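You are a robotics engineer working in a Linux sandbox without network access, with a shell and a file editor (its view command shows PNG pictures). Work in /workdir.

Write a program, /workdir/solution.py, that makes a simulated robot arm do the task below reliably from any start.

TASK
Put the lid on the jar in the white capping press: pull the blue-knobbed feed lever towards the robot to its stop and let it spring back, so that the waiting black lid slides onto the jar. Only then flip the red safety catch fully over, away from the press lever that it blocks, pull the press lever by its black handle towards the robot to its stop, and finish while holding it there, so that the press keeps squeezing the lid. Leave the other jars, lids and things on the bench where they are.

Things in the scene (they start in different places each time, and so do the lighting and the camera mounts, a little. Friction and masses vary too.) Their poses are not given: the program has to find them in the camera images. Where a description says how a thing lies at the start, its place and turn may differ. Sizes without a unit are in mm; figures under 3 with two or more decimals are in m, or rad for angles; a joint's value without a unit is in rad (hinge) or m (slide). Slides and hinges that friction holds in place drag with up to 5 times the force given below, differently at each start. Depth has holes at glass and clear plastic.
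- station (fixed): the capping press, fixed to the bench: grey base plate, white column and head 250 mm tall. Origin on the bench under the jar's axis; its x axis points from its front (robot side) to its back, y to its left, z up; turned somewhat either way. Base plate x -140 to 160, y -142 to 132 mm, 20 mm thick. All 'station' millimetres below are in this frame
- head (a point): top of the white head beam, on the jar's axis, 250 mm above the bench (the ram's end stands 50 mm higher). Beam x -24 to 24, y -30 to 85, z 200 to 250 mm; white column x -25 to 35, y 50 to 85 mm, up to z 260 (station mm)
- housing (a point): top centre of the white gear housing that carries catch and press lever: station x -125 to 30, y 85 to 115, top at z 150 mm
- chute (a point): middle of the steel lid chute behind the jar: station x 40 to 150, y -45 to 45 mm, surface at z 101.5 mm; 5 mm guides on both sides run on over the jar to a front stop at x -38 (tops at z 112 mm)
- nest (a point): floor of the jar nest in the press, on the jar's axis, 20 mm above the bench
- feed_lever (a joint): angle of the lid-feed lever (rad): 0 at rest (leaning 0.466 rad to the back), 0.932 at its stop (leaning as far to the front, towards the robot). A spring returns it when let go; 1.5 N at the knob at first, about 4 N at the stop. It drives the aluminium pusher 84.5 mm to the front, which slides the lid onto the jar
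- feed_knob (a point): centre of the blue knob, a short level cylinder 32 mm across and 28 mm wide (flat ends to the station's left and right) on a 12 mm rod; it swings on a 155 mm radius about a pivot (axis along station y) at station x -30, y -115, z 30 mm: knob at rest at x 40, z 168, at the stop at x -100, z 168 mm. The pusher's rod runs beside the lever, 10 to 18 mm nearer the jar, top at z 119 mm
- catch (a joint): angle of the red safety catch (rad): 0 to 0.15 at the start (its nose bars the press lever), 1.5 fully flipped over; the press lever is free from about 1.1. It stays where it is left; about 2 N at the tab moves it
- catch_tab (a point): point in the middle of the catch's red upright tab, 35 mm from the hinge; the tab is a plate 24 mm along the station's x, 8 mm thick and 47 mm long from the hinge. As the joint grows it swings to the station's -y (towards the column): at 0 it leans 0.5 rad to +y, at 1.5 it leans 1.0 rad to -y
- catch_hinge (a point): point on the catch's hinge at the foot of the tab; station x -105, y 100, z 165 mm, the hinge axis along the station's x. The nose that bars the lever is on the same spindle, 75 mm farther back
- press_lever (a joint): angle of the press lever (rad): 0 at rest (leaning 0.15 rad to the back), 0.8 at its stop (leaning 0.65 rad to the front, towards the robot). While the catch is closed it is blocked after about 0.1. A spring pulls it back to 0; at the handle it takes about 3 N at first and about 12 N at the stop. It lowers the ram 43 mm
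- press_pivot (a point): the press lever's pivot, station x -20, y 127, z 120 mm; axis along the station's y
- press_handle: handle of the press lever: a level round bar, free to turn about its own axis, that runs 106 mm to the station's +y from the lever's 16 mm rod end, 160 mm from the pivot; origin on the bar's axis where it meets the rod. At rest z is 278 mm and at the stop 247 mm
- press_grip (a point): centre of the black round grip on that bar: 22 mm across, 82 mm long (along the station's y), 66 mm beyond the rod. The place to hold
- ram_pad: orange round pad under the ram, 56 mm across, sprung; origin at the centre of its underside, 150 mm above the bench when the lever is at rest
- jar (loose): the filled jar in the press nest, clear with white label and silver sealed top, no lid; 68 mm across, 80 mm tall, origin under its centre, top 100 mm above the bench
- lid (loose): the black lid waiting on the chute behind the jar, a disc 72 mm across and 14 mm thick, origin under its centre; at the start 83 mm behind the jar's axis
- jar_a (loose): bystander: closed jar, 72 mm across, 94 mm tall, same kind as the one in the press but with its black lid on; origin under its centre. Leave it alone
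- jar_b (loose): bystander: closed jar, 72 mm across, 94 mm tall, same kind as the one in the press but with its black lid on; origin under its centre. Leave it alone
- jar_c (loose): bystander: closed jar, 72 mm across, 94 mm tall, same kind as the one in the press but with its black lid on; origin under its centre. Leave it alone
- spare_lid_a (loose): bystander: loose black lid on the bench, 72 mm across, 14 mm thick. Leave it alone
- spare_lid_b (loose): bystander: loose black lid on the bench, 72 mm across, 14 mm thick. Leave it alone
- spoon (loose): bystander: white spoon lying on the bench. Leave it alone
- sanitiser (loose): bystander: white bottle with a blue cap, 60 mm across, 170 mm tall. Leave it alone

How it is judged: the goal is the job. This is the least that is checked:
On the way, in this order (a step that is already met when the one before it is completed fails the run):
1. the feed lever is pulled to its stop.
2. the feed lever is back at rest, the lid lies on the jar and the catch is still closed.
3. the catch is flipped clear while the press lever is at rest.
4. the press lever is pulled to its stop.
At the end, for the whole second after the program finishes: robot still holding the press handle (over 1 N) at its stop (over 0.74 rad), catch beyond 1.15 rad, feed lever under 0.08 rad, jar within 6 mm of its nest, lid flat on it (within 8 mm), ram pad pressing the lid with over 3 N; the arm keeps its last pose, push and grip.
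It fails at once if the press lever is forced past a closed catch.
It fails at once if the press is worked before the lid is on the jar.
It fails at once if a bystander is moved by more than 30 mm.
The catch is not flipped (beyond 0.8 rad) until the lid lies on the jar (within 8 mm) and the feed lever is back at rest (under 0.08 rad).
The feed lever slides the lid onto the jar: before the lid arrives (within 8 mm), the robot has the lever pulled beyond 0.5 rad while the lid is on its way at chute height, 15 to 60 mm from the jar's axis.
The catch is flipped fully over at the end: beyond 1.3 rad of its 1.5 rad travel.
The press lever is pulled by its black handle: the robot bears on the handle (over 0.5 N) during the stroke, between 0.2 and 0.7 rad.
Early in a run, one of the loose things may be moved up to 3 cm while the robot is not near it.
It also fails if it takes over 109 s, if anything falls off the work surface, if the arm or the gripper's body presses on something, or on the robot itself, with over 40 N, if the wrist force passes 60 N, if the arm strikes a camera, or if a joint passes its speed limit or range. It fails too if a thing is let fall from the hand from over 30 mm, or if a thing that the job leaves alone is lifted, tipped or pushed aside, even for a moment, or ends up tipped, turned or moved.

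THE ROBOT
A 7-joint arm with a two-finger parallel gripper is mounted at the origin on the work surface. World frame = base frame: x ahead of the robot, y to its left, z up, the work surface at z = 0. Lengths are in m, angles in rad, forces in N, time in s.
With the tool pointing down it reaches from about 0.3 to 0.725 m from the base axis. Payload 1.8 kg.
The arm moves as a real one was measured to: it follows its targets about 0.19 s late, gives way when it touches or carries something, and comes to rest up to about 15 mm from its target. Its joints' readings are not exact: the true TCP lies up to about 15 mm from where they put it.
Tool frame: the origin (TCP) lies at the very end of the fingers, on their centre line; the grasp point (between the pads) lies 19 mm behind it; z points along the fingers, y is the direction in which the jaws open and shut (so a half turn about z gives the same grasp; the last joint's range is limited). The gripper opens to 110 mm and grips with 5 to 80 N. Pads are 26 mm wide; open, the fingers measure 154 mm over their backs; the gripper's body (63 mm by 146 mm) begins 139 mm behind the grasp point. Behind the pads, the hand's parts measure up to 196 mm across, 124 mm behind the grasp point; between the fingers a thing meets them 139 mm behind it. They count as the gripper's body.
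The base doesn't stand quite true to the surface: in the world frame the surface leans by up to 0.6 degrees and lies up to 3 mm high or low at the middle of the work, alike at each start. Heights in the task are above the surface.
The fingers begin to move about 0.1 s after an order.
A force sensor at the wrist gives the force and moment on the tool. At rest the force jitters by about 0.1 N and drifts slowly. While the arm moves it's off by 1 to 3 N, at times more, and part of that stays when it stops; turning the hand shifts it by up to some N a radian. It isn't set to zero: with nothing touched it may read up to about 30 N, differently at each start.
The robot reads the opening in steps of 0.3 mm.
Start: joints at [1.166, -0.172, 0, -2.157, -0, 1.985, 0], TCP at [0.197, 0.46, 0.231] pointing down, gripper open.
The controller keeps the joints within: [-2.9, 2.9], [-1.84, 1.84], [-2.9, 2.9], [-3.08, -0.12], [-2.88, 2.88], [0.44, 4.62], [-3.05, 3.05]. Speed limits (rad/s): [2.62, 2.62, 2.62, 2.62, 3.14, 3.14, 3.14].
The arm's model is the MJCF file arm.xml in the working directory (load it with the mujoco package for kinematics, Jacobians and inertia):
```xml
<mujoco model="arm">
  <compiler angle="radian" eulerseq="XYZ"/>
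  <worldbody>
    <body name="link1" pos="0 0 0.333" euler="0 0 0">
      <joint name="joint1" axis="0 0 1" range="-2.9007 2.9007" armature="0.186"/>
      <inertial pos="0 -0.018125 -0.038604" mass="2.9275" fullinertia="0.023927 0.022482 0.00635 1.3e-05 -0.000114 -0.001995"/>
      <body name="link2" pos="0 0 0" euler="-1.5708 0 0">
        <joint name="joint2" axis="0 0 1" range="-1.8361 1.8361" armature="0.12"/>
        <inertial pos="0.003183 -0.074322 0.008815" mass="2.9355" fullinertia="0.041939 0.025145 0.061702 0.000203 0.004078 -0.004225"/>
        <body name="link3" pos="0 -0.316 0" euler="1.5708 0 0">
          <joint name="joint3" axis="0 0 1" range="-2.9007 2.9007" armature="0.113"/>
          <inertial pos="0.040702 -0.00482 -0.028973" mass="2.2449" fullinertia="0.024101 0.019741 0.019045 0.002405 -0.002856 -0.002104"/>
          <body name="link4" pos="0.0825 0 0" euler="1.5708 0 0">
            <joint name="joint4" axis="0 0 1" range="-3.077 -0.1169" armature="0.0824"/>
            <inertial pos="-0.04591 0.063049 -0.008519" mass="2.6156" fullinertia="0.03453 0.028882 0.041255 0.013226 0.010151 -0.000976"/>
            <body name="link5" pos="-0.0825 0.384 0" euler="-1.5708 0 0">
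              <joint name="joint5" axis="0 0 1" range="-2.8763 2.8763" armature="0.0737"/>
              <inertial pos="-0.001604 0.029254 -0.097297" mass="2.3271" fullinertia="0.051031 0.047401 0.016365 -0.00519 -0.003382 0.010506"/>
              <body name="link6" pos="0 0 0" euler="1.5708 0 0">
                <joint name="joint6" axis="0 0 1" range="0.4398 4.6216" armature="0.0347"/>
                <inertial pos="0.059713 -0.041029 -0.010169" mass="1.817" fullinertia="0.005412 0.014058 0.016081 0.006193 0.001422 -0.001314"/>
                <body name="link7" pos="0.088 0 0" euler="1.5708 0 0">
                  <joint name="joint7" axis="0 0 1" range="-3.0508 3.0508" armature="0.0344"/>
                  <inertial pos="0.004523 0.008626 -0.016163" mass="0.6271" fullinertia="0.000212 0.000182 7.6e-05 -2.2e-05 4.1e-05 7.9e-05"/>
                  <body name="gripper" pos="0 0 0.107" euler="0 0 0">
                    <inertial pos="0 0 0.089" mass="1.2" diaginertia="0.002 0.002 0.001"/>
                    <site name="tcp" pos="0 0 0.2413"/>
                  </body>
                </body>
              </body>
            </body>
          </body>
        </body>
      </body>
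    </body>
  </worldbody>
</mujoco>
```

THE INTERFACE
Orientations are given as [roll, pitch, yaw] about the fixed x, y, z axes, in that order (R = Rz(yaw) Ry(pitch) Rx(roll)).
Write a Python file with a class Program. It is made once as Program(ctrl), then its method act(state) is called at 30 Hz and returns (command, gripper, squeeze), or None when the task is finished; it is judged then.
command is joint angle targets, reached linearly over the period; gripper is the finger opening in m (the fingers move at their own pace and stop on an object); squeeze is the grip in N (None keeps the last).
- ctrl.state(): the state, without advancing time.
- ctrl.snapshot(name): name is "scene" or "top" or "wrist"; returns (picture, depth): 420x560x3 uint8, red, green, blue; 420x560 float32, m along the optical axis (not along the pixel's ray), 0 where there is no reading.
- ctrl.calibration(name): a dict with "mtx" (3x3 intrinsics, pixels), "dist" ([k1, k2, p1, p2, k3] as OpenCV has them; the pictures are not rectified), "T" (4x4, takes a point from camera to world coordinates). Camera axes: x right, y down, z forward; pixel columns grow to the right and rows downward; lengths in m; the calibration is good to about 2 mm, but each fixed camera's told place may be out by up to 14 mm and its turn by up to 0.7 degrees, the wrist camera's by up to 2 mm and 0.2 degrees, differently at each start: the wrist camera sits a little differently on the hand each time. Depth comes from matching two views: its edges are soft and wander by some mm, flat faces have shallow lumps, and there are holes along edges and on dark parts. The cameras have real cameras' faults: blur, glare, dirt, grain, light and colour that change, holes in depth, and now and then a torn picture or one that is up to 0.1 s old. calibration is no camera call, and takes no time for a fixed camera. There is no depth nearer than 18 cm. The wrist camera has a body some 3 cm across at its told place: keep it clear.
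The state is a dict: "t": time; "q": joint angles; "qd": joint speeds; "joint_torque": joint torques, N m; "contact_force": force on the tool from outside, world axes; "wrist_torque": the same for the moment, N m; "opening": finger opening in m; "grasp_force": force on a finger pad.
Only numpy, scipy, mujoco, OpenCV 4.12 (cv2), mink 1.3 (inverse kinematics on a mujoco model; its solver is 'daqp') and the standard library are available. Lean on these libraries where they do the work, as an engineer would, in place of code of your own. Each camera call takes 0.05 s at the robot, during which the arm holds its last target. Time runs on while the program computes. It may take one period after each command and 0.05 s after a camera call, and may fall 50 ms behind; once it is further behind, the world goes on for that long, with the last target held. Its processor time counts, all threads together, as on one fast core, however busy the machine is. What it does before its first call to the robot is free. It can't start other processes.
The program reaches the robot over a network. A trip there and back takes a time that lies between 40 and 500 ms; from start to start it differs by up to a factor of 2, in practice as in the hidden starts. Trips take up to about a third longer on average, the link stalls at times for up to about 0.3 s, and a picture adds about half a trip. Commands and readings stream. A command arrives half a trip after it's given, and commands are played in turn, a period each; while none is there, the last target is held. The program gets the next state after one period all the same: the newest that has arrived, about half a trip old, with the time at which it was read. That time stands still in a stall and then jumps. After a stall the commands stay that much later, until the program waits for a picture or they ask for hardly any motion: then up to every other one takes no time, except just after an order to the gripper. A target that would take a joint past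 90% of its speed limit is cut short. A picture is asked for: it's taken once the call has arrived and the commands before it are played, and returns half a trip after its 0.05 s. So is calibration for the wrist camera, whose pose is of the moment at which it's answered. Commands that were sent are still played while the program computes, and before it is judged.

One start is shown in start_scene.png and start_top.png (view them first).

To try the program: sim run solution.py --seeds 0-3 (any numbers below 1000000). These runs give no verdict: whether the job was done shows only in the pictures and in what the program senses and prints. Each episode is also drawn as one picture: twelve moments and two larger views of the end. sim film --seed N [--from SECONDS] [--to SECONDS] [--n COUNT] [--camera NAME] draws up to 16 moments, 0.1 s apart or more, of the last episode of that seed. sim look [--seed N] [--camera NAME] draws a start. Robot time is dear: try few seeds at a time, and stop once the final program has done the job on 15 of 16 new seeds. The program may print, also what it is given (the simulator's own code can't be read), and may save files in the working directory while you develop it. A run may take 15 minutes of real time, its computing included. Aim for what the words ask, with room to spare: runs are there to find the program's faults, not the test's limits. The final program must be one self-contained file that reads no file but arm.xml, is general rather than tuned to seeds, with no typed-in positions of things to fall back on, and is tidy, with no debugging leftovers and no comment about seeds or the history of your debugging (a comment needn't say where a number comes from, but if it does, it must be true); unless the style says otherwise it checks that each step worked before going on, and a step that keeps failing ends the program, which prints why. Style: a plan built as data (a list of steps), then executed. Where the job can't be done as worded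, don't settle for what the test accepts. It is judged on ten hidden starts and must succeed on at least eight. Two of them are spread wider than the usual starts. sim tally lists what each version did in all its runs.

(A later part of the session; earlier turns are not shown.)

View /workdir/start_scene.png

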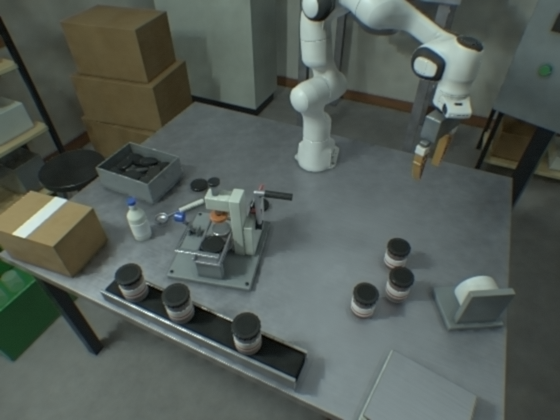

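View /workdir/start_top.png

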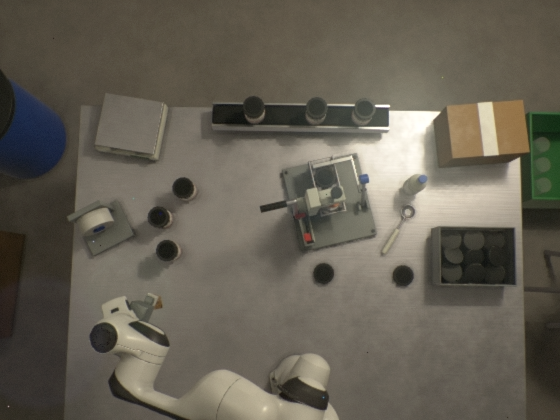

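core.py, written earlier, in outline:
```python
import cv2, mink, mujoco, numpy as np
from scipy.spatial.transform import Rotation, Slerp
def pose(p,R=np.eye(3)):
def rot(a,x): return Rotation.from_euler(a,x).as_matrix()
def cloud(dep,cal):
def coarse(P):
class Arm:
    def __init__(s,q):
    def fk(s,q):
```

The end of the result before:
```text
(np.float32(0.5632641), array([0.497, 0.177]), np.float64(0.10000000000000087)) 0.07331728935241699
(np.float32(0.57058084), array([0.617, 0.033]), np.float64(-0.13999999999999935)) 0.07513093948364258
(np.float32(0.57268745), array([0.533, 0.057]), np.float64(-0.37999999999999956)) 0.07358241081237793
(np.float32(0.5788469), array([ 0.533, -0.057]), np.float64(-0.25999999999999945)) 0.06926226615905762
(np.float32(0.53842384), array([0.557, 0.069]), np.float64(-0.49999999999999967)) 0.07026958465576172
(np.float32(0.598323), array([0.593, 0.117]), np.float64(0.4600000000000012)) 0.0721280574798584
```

```bash
cd /workdir; (cat core.py; cat <<'E'
import pickle,os
class Program:
    def __init__(s,ctrl):
        s.c=ctrl; s.st=ctrl.state(); s.q=s.st['q'].copy(); s.a=Arm(s.q); s.g=s.run(); s.op=.11; s.log=[]; s.D={}
    def act(s,st):
        s.st=st
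        try: next(s.g)
        except StopIteration:
            s.D['log']=s.log; pickle.dump(s.D,open('/workdir/d/v_%.3f_%.3f.pkl'%tuple(s.S[:2,3]),'wb')); return None
        s.log.append((st,s.q.copy()))
        return s.q,s.op,20
    def go(s,T,v=.2):
        A=s.a.fk(s.q); sl=Slerp([0,1],Rotation.from_matrix([A[:3,:3],T[:3,:3]]))
        dur=max(np.linalg.norm(A[:3,3]-T[:3,3])/v,Rotation.from_matrix(A[:3,:3].T@T[:3,:3]).magnitude()/.8,.5); n=int(dur/DT)
        for i in range(1,n+1):
            u=i/n; u=u*u*(3-2*u); s.q=s.a.ik(pose(A[:3,3]*(1-u)+u*T[:3,3],sl(u).as_matrix()),s.q); yield
    def view(s,name,p,tilt,turn=0,roll=0):
        T=s.S@pose(np.array(p)/1000,rot('x',roll)@rot('y',-tilt)@rot('z',turn)@rot('x',np.pi))
        yield from s.go(T)
        for _ in range(30): yield
        s.D[name]=s.c.snapshot('wrist')+(s.c.calibration('wrist'),s.c.state())
        M=s.a.fk(s.c.state()['q']); print(name,s.st['t'],((M[:3,3]-T[:3,3])*1000).round(1),(s.a.fk(s.q)[:3,3]-T[:3,3]).round(4),Rotation.from_matrix(M[:3,:3]@T[:3,:3].T).as_rotvec().round(3),s.q.round(2),s.st['contact_force'].round(1))
    def run(s):
        im,dep=s.c.snapshot('top'); cal=s.c.calibration('top'); sc,xy,yaw=coarse(cloud(dep,cal)[dep>0]); s.S=s.D['S']=pose([*xy,0],rot('z',yaw)); print(sc,xy,yaw)
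        T=s.a.fk(s.q); T[2,3]=.37; yield from s.go(T)
        yield from s.view('over',(-60,20,360),.2)
        yield from s.view('feed0',(0,-125,350),.2)
        yield from s.view('feed',(40,-125,250),.2)
        s.op=0
        yield from s.view('lid',(-130,-125,220),.4)
        s.op=.11
        yield from s.view('up',(-130,-125,260),.2)
        yield from s.view('catch',(-130,110,260),.2)
        s.op=.07
        yield from s.view('up2',(-100,190,350),.2)
        yield from s.view('handle',(-20,193,340),.4,np.pi/2)
E
) > probe1.py; sim run probe1.py --seeds 1-2; ls d pics
```

```text
seed 1: ran (23.47 s, 0.09 s of it while the program computed)
  peaks (forces smoothed over 0.04 s; joint_speed as a share of its limit): {'wrist_N': 2.46, 'joint_speed': 0.52}
  printed:
    0.5632641 [0.497 0.177] 0.10000000000000087
    over 3.7917 [-3.   2.1 -1.9] [-0.  0.  0.] [0.008 0.023 0.012] [ 0.46 -0.46 -0.   -2.16 -0.07  1.89  0.38] [  0.3 -17.2  -8.1]
    feed0 6.1417 [-4.8 -5.7 -5.7] [-0.  0. -0.] [-0.015  0.006 -0.016] [ 0.1  -0.36 -0.   -2.11 -0.    1.94  0.  ] [ -0.  -17.3  -8.1]
    feed 8.3 [-2.  -4.3 -6.7] [-0.  0. -0.] [-0.015  0.014 -0.012] [ 0.1  -0.21 -0.   -2.22 -0.    2.2   0.  ] [  0.1 -17.3  -7.9]
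    lid 10.75 [-2.9 -3.5 -1.9] [ 0. -0. -0.] [-0.009  0.015 -0.01 ] [ 0.11 -1.    0.   -2.95 -0.    2.35  0.01] [  0.  -17.3  -8.4]
    up 12.8667 [ 2.3 -4.6 -5.9] [-0.  0. -0.] [-0.011 -0.014 -0.013] [ 0.1  -0.78 -0.   -2.65 -0.    2.06  0.01] [  0.1 -17.3  -7.9]
    catch 15.65 [-6.6 -1.5 -5.5] [ 0. -0. -0.] [0.003 0.014 0.01 ] [ 0.73 -0.51  0.   -2.45 -0.14  2.1   0.69] [  0.2 -17.5  -8.2]
    up2 17.8417 [-2.2  2.3 -5.9] [ 0. -0. -0.] [0.017 0.003 0.014] [ 0.84 -0.29  0.   -2.03 -0.14  1.88  0.77] [  0.2 -17.2  -8.1]
    handle 21.425 [-5.4  1.5 -2.6] [-0.  0.  0.] [ 0.006  0.02  -0.02 ] [ 0.8  -0.25 -0.   -2.09 -0.3   2.13 -0.75] [  2.8 -16.3  -7.2]
seed 2: ran (25.89 s, 0.09 s of it while the program computed)
  peaks (forces smoothed over 0.04 s; joint_speed as a share of its limit): {'wrist_N': 2.53, 'joint_speed': 0.52}
  printed:
    0.57058084 [0.617 0.033] -0.13999999999999935
    over 4.7417 [-6.8  2.2 -5.5] [-0.  0.  0.] [0.014 0.012 0.013] [ 0.14 -0.2  -0.   -1.92 -0.06  1.91  0.29] [ -1.6  -7.2 -26.1]
    feed0 7.2583 [-5.8 -3.9 -5.2] [ 0.  0. -0.] [-0.014  0.008 -0.014] [-0.15 -0.07 -0.   -1.81  0.    1.93 -0.01] [ -1.8  -7.3 -26.1]
    feed 9.6167 [-2.5 -3.9 -7.2] [-0. -0. -0.] [-0.012  0.015 -0.011] [-0.15  0.07  0.   -1.89  0.    2.16 -0.01] [ -1.8  -7.3 -26.2]
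    lid 12.3167 [-1.8  0.2 -2.8] [0. 0. 0.] [-0.005  0.018 -0.009] [-0.16 -0.6  -0.   -2.73  0.01  2.53 -0.02] [ -1.7  -7.3 -26.1]
    up 14.5917 [ 0.3 -1.6 -5.1] [-0. -0. -0.] [-0.012 -0.012 -0.012] [-0.15 -0.46  0.   -2.42  0.    2.16 -0.02] [ -1.7  -7.1 -26.1]
    catch 17.525 [-1.7  3.5 -5.1] [ 0. -0. -0.] [ 0.017 -0.006  0.012] [ 0.36 -0.27  0.   -2.24 -0.11  2.14  0.55] [ -1.8  -7.2 -26.4]
    up2 19.9083 [-1.7  2.8 -5.3] [ 0. -0. -0.] [ 0.018 -0.002  0.014] [ 0.47 -0.08  0.   -1.81 -0.12  1.89  0.64] [ -1.9  -7.3 -26.3]
    handle 23.6667 [-4.7  2.7 -2.2] [-0.  0.  0.] [ 0.012  0.016 -0.019] [ 0.44 -0.03 -0.   -1.86 -0.26  2.15 -0.88] [ -1.   -6.6 -25.7]
seed 1 drawn, picture: /workdir/pics/film_8_1.png
seed 2 drawn, picture: /workdir/pics/film_8_2.png
2 run
d:
s0_1084.pkl
s1_1085.pkl
s2_1083.pkl
s3_1086.pkl
s4_1711.pkl
s5_1714.pkl
v_0.497_0.177.pkl
v_0.617_0.033.pkl

pics:
film_8_1.png
film_8_2.png
look_1.png
look_2.png
look_3.png
```

```bash
cd /workdir; cat > show.py <<'E'
from core import *
import pickle,sys
for k,f in enumerate(sys.argv[1:]):
    D=pickle.load(open(f,'rb')); ims=[]
    for n in ('over','feed0','feed','lid','catch','handle'):
        im,dep,cal,st=D[n]; P=cloud(dep,cal); z=np.clip(P[...,2]/0.32,0,1); c=cv2.applyColorMap((z*255).astype(np.uint8),cv2.COLORMAP_TURBO); c[dep==0]=0
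        ims.append(np.hstack([im[...,::-1],c]))
    cv2.imwrite('z%d.png'%k,np.hstack([np.vstack(ims[:3]),np.vstack(ims[3:])]))
E
python show.py d/v_*
```

View /workdir/z0.png

View /workdir/z1.png

View /workdir/pics/film_8_1.png

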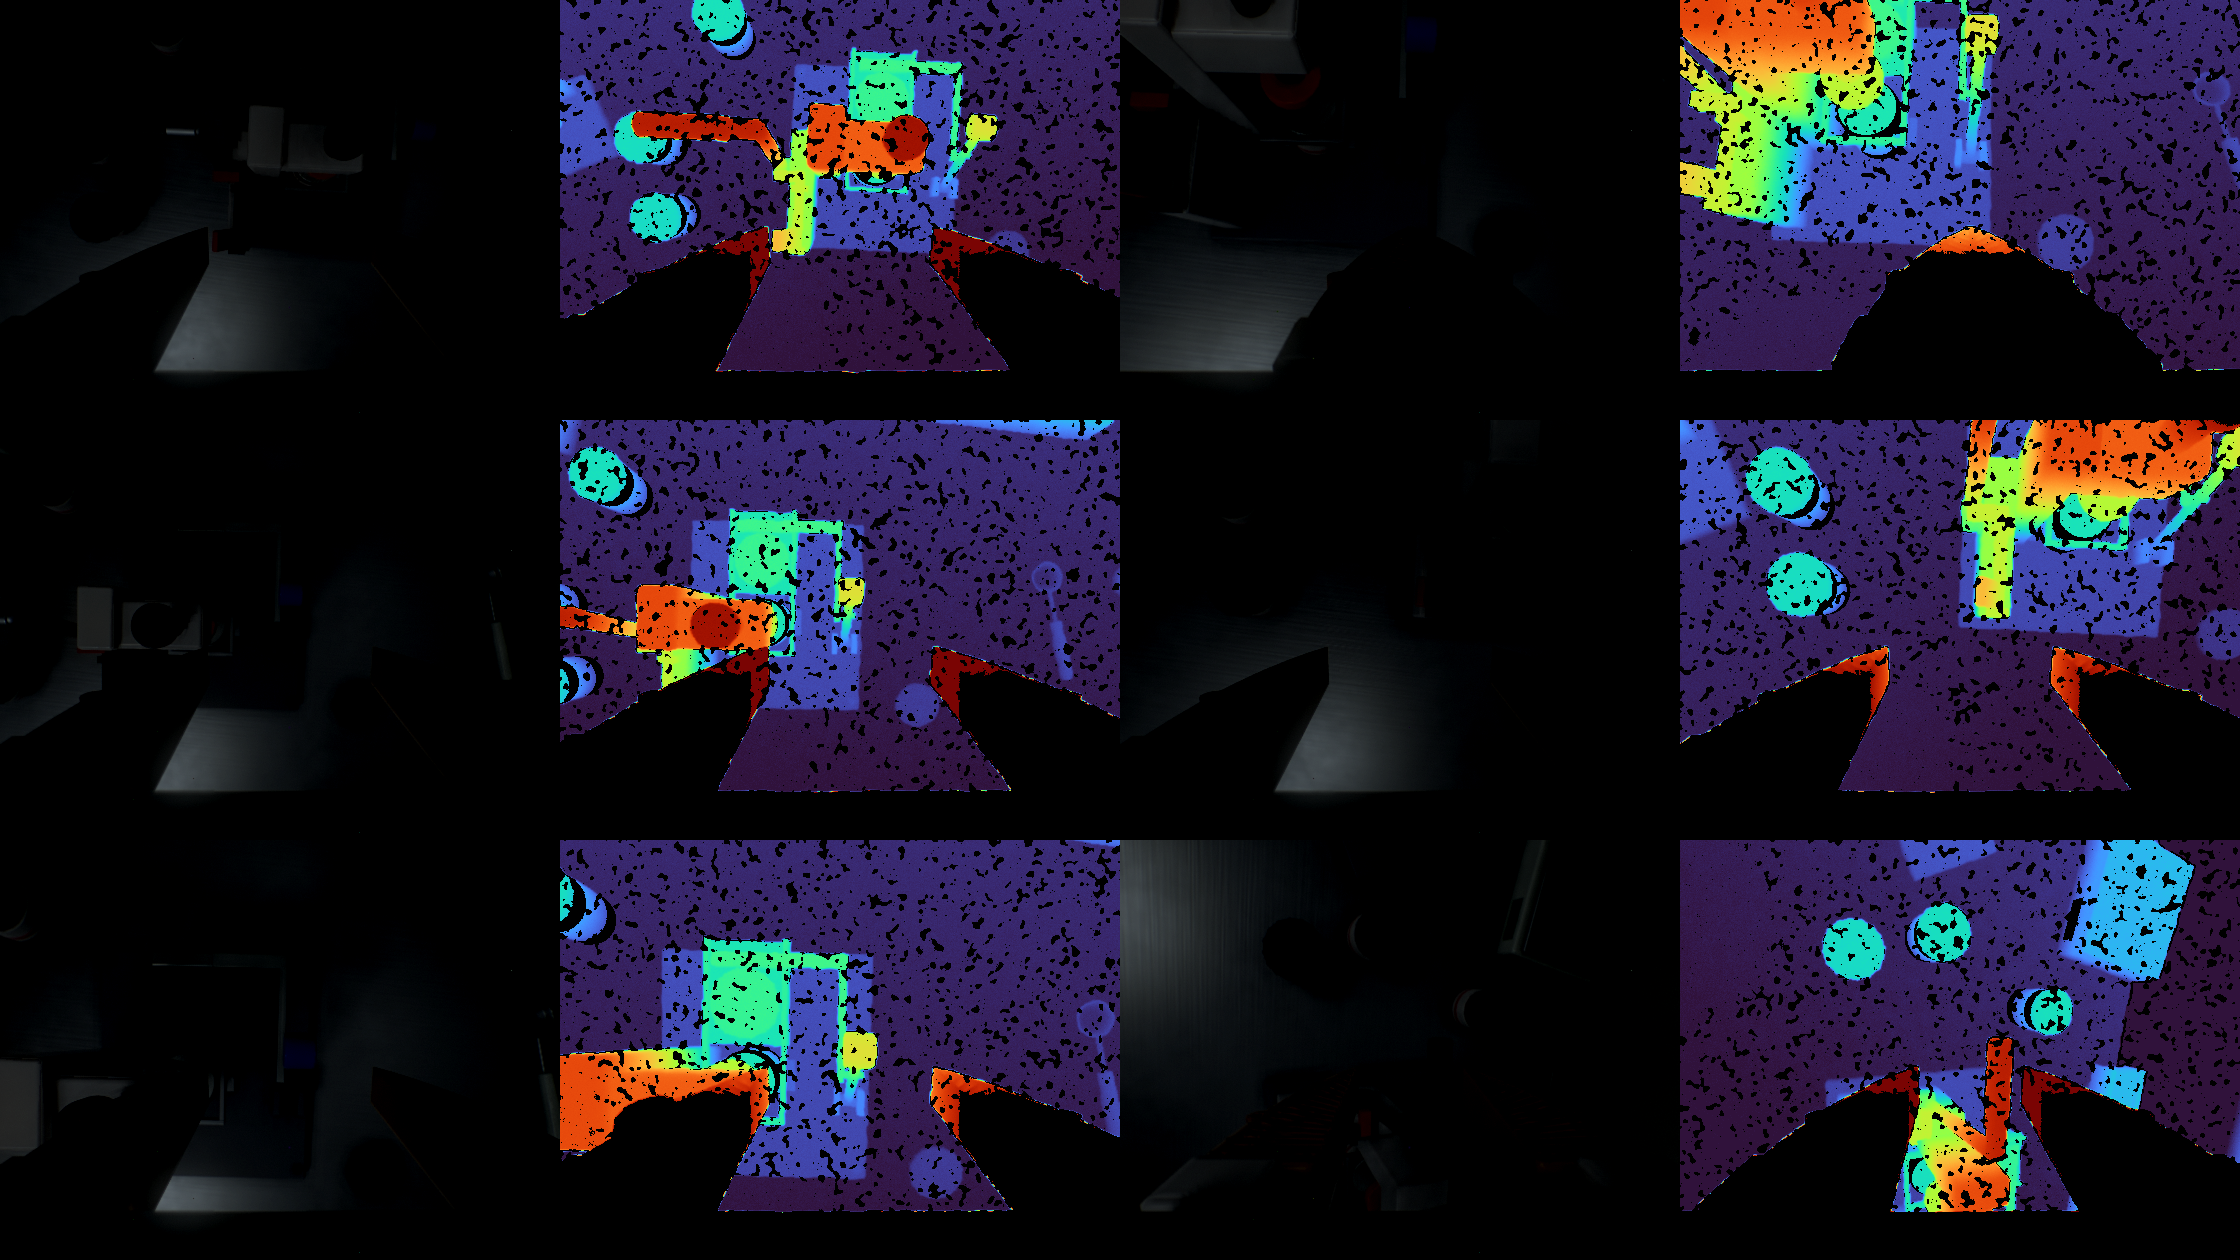

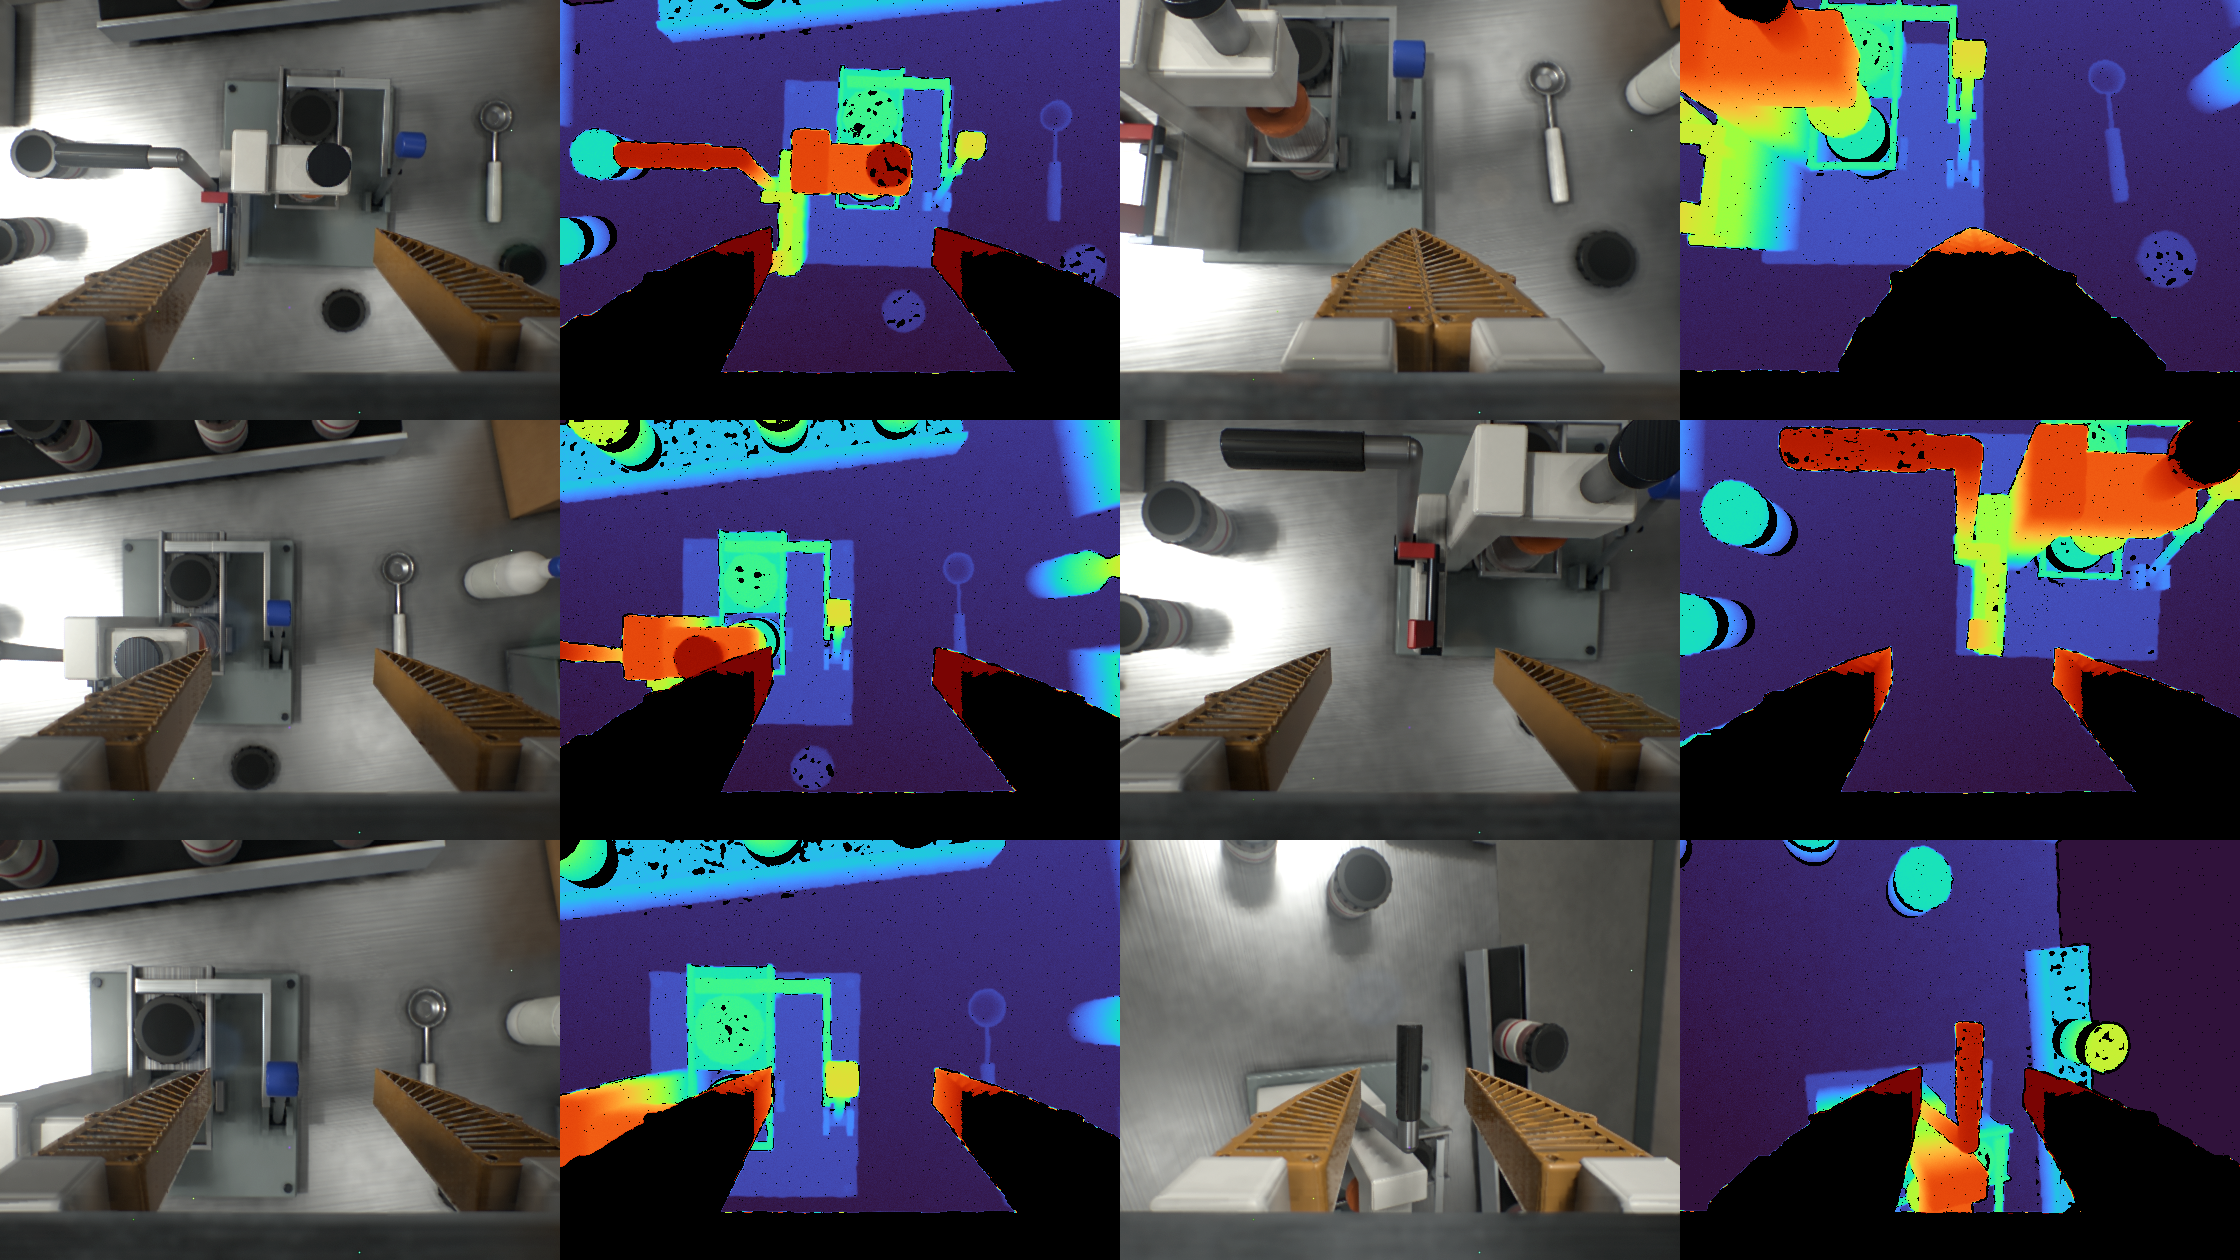

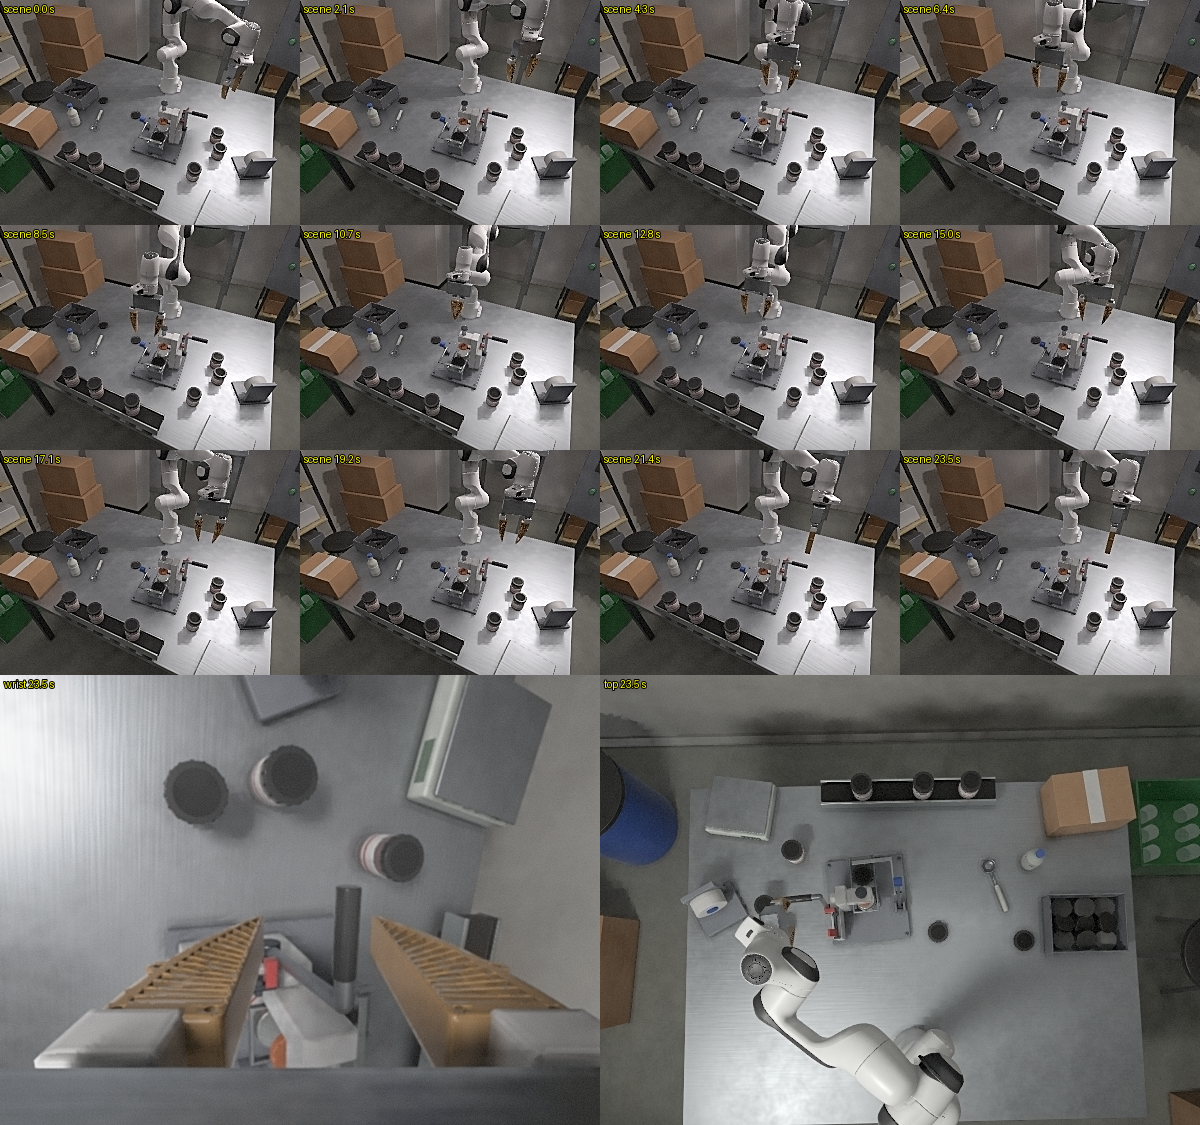

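```bash
cd /workdir; cat > fit.py <<'E'
from core import *
from scipy.optimize import least_squares
B=np.array([[-140,160,-142,132,0,20],[-24,24,-30,85,200,250],[-25,35,50,85,20,260],[-125,30,85,115,20,150],[-900,900,-900,900,-100,0]])/1000
def boxd(P,b):
    d=np.abs(P-(b[::2]+b[1::2])/2)-(b[1::2]-b[::2])/2
    return np.linalg.norm(np.maximum(d,0),axis=1)+np.minimum(d.max(1),0)
def cyl(P,c,r,h):
    Q=P-c; d=np.stack([np.hypot(Q[:,0],Q[:,2])-r,np.abs(Q[:,1])-h],1)
    return np.linalg.norm(np.maximum(d,0),axis=1)+np.minimum(d.max(1),0)
G=np.array([-.02+.16*np.sin(.15),.193,.12+.16*np.cos(.15)]);K=np.array([.0396,-.115,.1685])
def sdf(P): return np.min([boxd(P,b) for b in B]+[cyl(P,G,.011,.041),cyl(P,K,.016,.014)],0)
def tf(T,P): return (P-T[:3,3])@T[:3,:3]
def fit(P,S):
    for gate,sc in ((.025,.006),(.008,.002)):
        Q=tf(S,P); Q=Q[(np.abs(Q[:,0])<.19)&(Q[:,1]>-.17)&(Q[:,1]<.26)]; Q=Q[np.abs(sdf(Q))<gate]
        hi=Q[Q[:,2]>.035];lo=Q[Q[:,2]<=.035]; Q=np.vstack([hi[::len(hi)//2500+1],lo[::len(lo)//1500+1]])
        M=lambda x:pose(x[:3],Rotation.from_rotvec(x[3:]).as_matrix())
        r=least_squares(lambda x:sdf(tf(M(x),Q)),np.zeros(6),loss='cauchy',f_scale=sc,x_scale=[1,1,1,6,6,6],max_nfev=15,xtol=1e-4,ftol=1e-4); S=S@M(r.x)
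    return S,np.mean(np.abs(r.fun)<.003)
if __name__=='__main__':
  import pickle,sys,time
  np.set_printoptions(precision=1,suppress=True)
  for k,f in enumerate(sys.argv[1:]):
    D=pickle.load(open(f,'rb')); allq=[]
    for n in ('over','feed0','feed','lid','up','catch','up2','handle'):
        im,dep,cal,st=D[n]; P=cloud(dep,cal)[dep>0]; t=time.time(); S,q=fit(P,D['S']); Q=tf(S,P)
        E=np.linalg.inv(D['S'])@S
        kn=Q[cyl(Q,K,.016,.014)<.01]; gr=Q[cyl(Q,G,.011,.03)<.01]
        print(n,E[:3,3]*1000,Rotation.from_matrix(E[:3,:3]).as_rotvec()*1000,'%.2f %.2fs'%(q,time.time()-t),[ (np.percentile(a-c,[3,97],axis=0).T*1000).ravel() if len(a) else 0 for a,c in((kn,K),(gr,G))]); allq.append(Q)
    Q=np.vstack(allq)*1000; Q=Q[(np.abs(Q[:,0])<170)&(Q[:,1]>-160)&(Q[:,1]<250)&(Q[:,2]<310)]
    def pl(Q,a,b):
        H=np.histogram2d(Q[:,b],Q[:,a],bins=[np.arange(-200,320,.7),np.arange(-200,300,.7)])[0][::-1]; I=cv2.cvtColor((255*np.clip(np.log1p(H)/3,0,1)).astype(np.uint8),8)
        for v in range(-200,320,50):
            cv2.line(I,(int((v+200)/.7),0),(int((v+200)/.7),800),(0,70,0)); cv2.line(I,(0,int((320-v)/.7)),(800,int((320-v)/.7)),(0,70,0))
        return I
    cv2.imwrite('z%d.png'%k,np.vstack([np.hstack([pl(Q[Q[:,2]>95],0,1),pl(Q[Q[:,1]>88],0,2),pl(Q[Q[:,1]<-85],0,2)]),np.hstack([pl(Q[np.abs(Q[:,0]+105)<10],1,2),pl(Q[np.abs(Q[:,1])<20],0,2),pl(Q[np.abs(Q[:,0]+30)<10],1,2)])]))
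E
OMP_NUM_THREADS=1 python fit.py d/v_*
```

View /workdir/z1.png

```text
over [ 24.1 -21.8   5.7] [  5.2 -16.5 -38.3] 0.97 0.24s [array([-15.4,  12.2, -11.8,  13.7, -15.5,  16.1]), array([ -9.9,   8.3, -37.9,  37.6,  -1.7,  12. ])]
feed0 [ 26.8 -24.6   5.6] [ -1.7 -17.1 -35.7] 0.97 0.24s [array([-15.1,  13.9, -13.9,  12.5, -14.7,  16.4]), 0]
feed [ 25.6 -23.8   5.1] [ -1.7 -17.4 -34. ] 0.98 0.21s [array([-14.3,  14.3, -12.8,  13.1,  -8.8,  16.5]), 0]
lid [ 24.7 -24.9   8.4] [  4.1 -16.6 -34.6] 0.98 0.32s [array([-16. ,  14.5, -12.9,  12.7, -18. ,  16.1]), 0]
up [ 26.  -26.7   7.3] [ -0.4 -16.6 -36.6] 0.97 0.26s [array([-16.1,  10.6, -12.4,  12.8, -17.2,  16.3]), 0]
catch [ 20.2 -20.7   5.2] [ 10.4 -14.6 -36.3] 0.97 0.30s [array([-15.6,  10. ,   2.5,  15. , -20.4,  11.4]), 0]
up2 [ 18.9 -18.6   3.6] [ 12.2 -14.3 -40.1] 0.97 0.22s [array([-24.1, -20.8,   8.4,  19.8, -12.9,  -0.6]), array([-10.6,   8.1, -37.2,  37.4,  -1.1,  11.9])]
handle [18.5 15.6  3.4] [ 11.7 -15.6 -41.5] 0.79 0.24s [0, array([-10.7,   6.9, -38.5,   7.2,  -5.7,  11.7])]
over [-2.  -9.7  7.5] [  0.4 -18.6 -18.8] 0.95 0.20s [array([-15.8,  12.3, -13. ,  14. , -14. ,  16.1]), array([ -9.9,   9.2, -38.1,  36.5,  -2.6,  11.4])]
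feed0 [  0.6 -11.5   6.6] [ -5.3 -20.3 -13.1] 0.97 0.18s [array([-14.4,  15. , -12.4,  12.8, -15.6,  16. ]), 0]
feed [  0.  -10.2   5.9] [ -5.2 -20.9 -20.6] 0.98 0.19s [array([-12.6,  14.7, -12.2,  13.6,  -4.1,  16. ]), 0]
lid [ -1.8 -11.8   9.2] [  0.5 -16.6 -16. ] 0.97 0.22s [array([-16.1,   9.5, -12.4,  12.6, -17.6,  15.8]), 0]
up [ -0.4 -13.5   8.2] [ -4.3 -17.2 -16.7] 0.97 0.21s [array([-16. ,  11.3, -12.2,  12.9, -18.2,  16.1]), 0]
catch [-6.4 -7.8  7.1] [  6.8 -16.2 -18.1] 0.97 0.22s [array([-15.8,  -4.2,  -1.3,  16.2, -19.9,  15.7]), array([-11. ,   6.9, -37.4,  36.8,  -1.5,  11.2])]
up2 [-7.  -5.9  6.2] [  8.1 -17.4 -18.7] 0.97 0.19s [0, array([-10.4,   7.6, -37.1,  37.7,  -4. ,  11.2])]
handle [-5.2 -2.   5. ] [ 15.  -19.7 -17.8] 0.98 0.18s [0, array([-10.9,   6.8, -36.6,  37.8,  -4.3,  11.1])]
```

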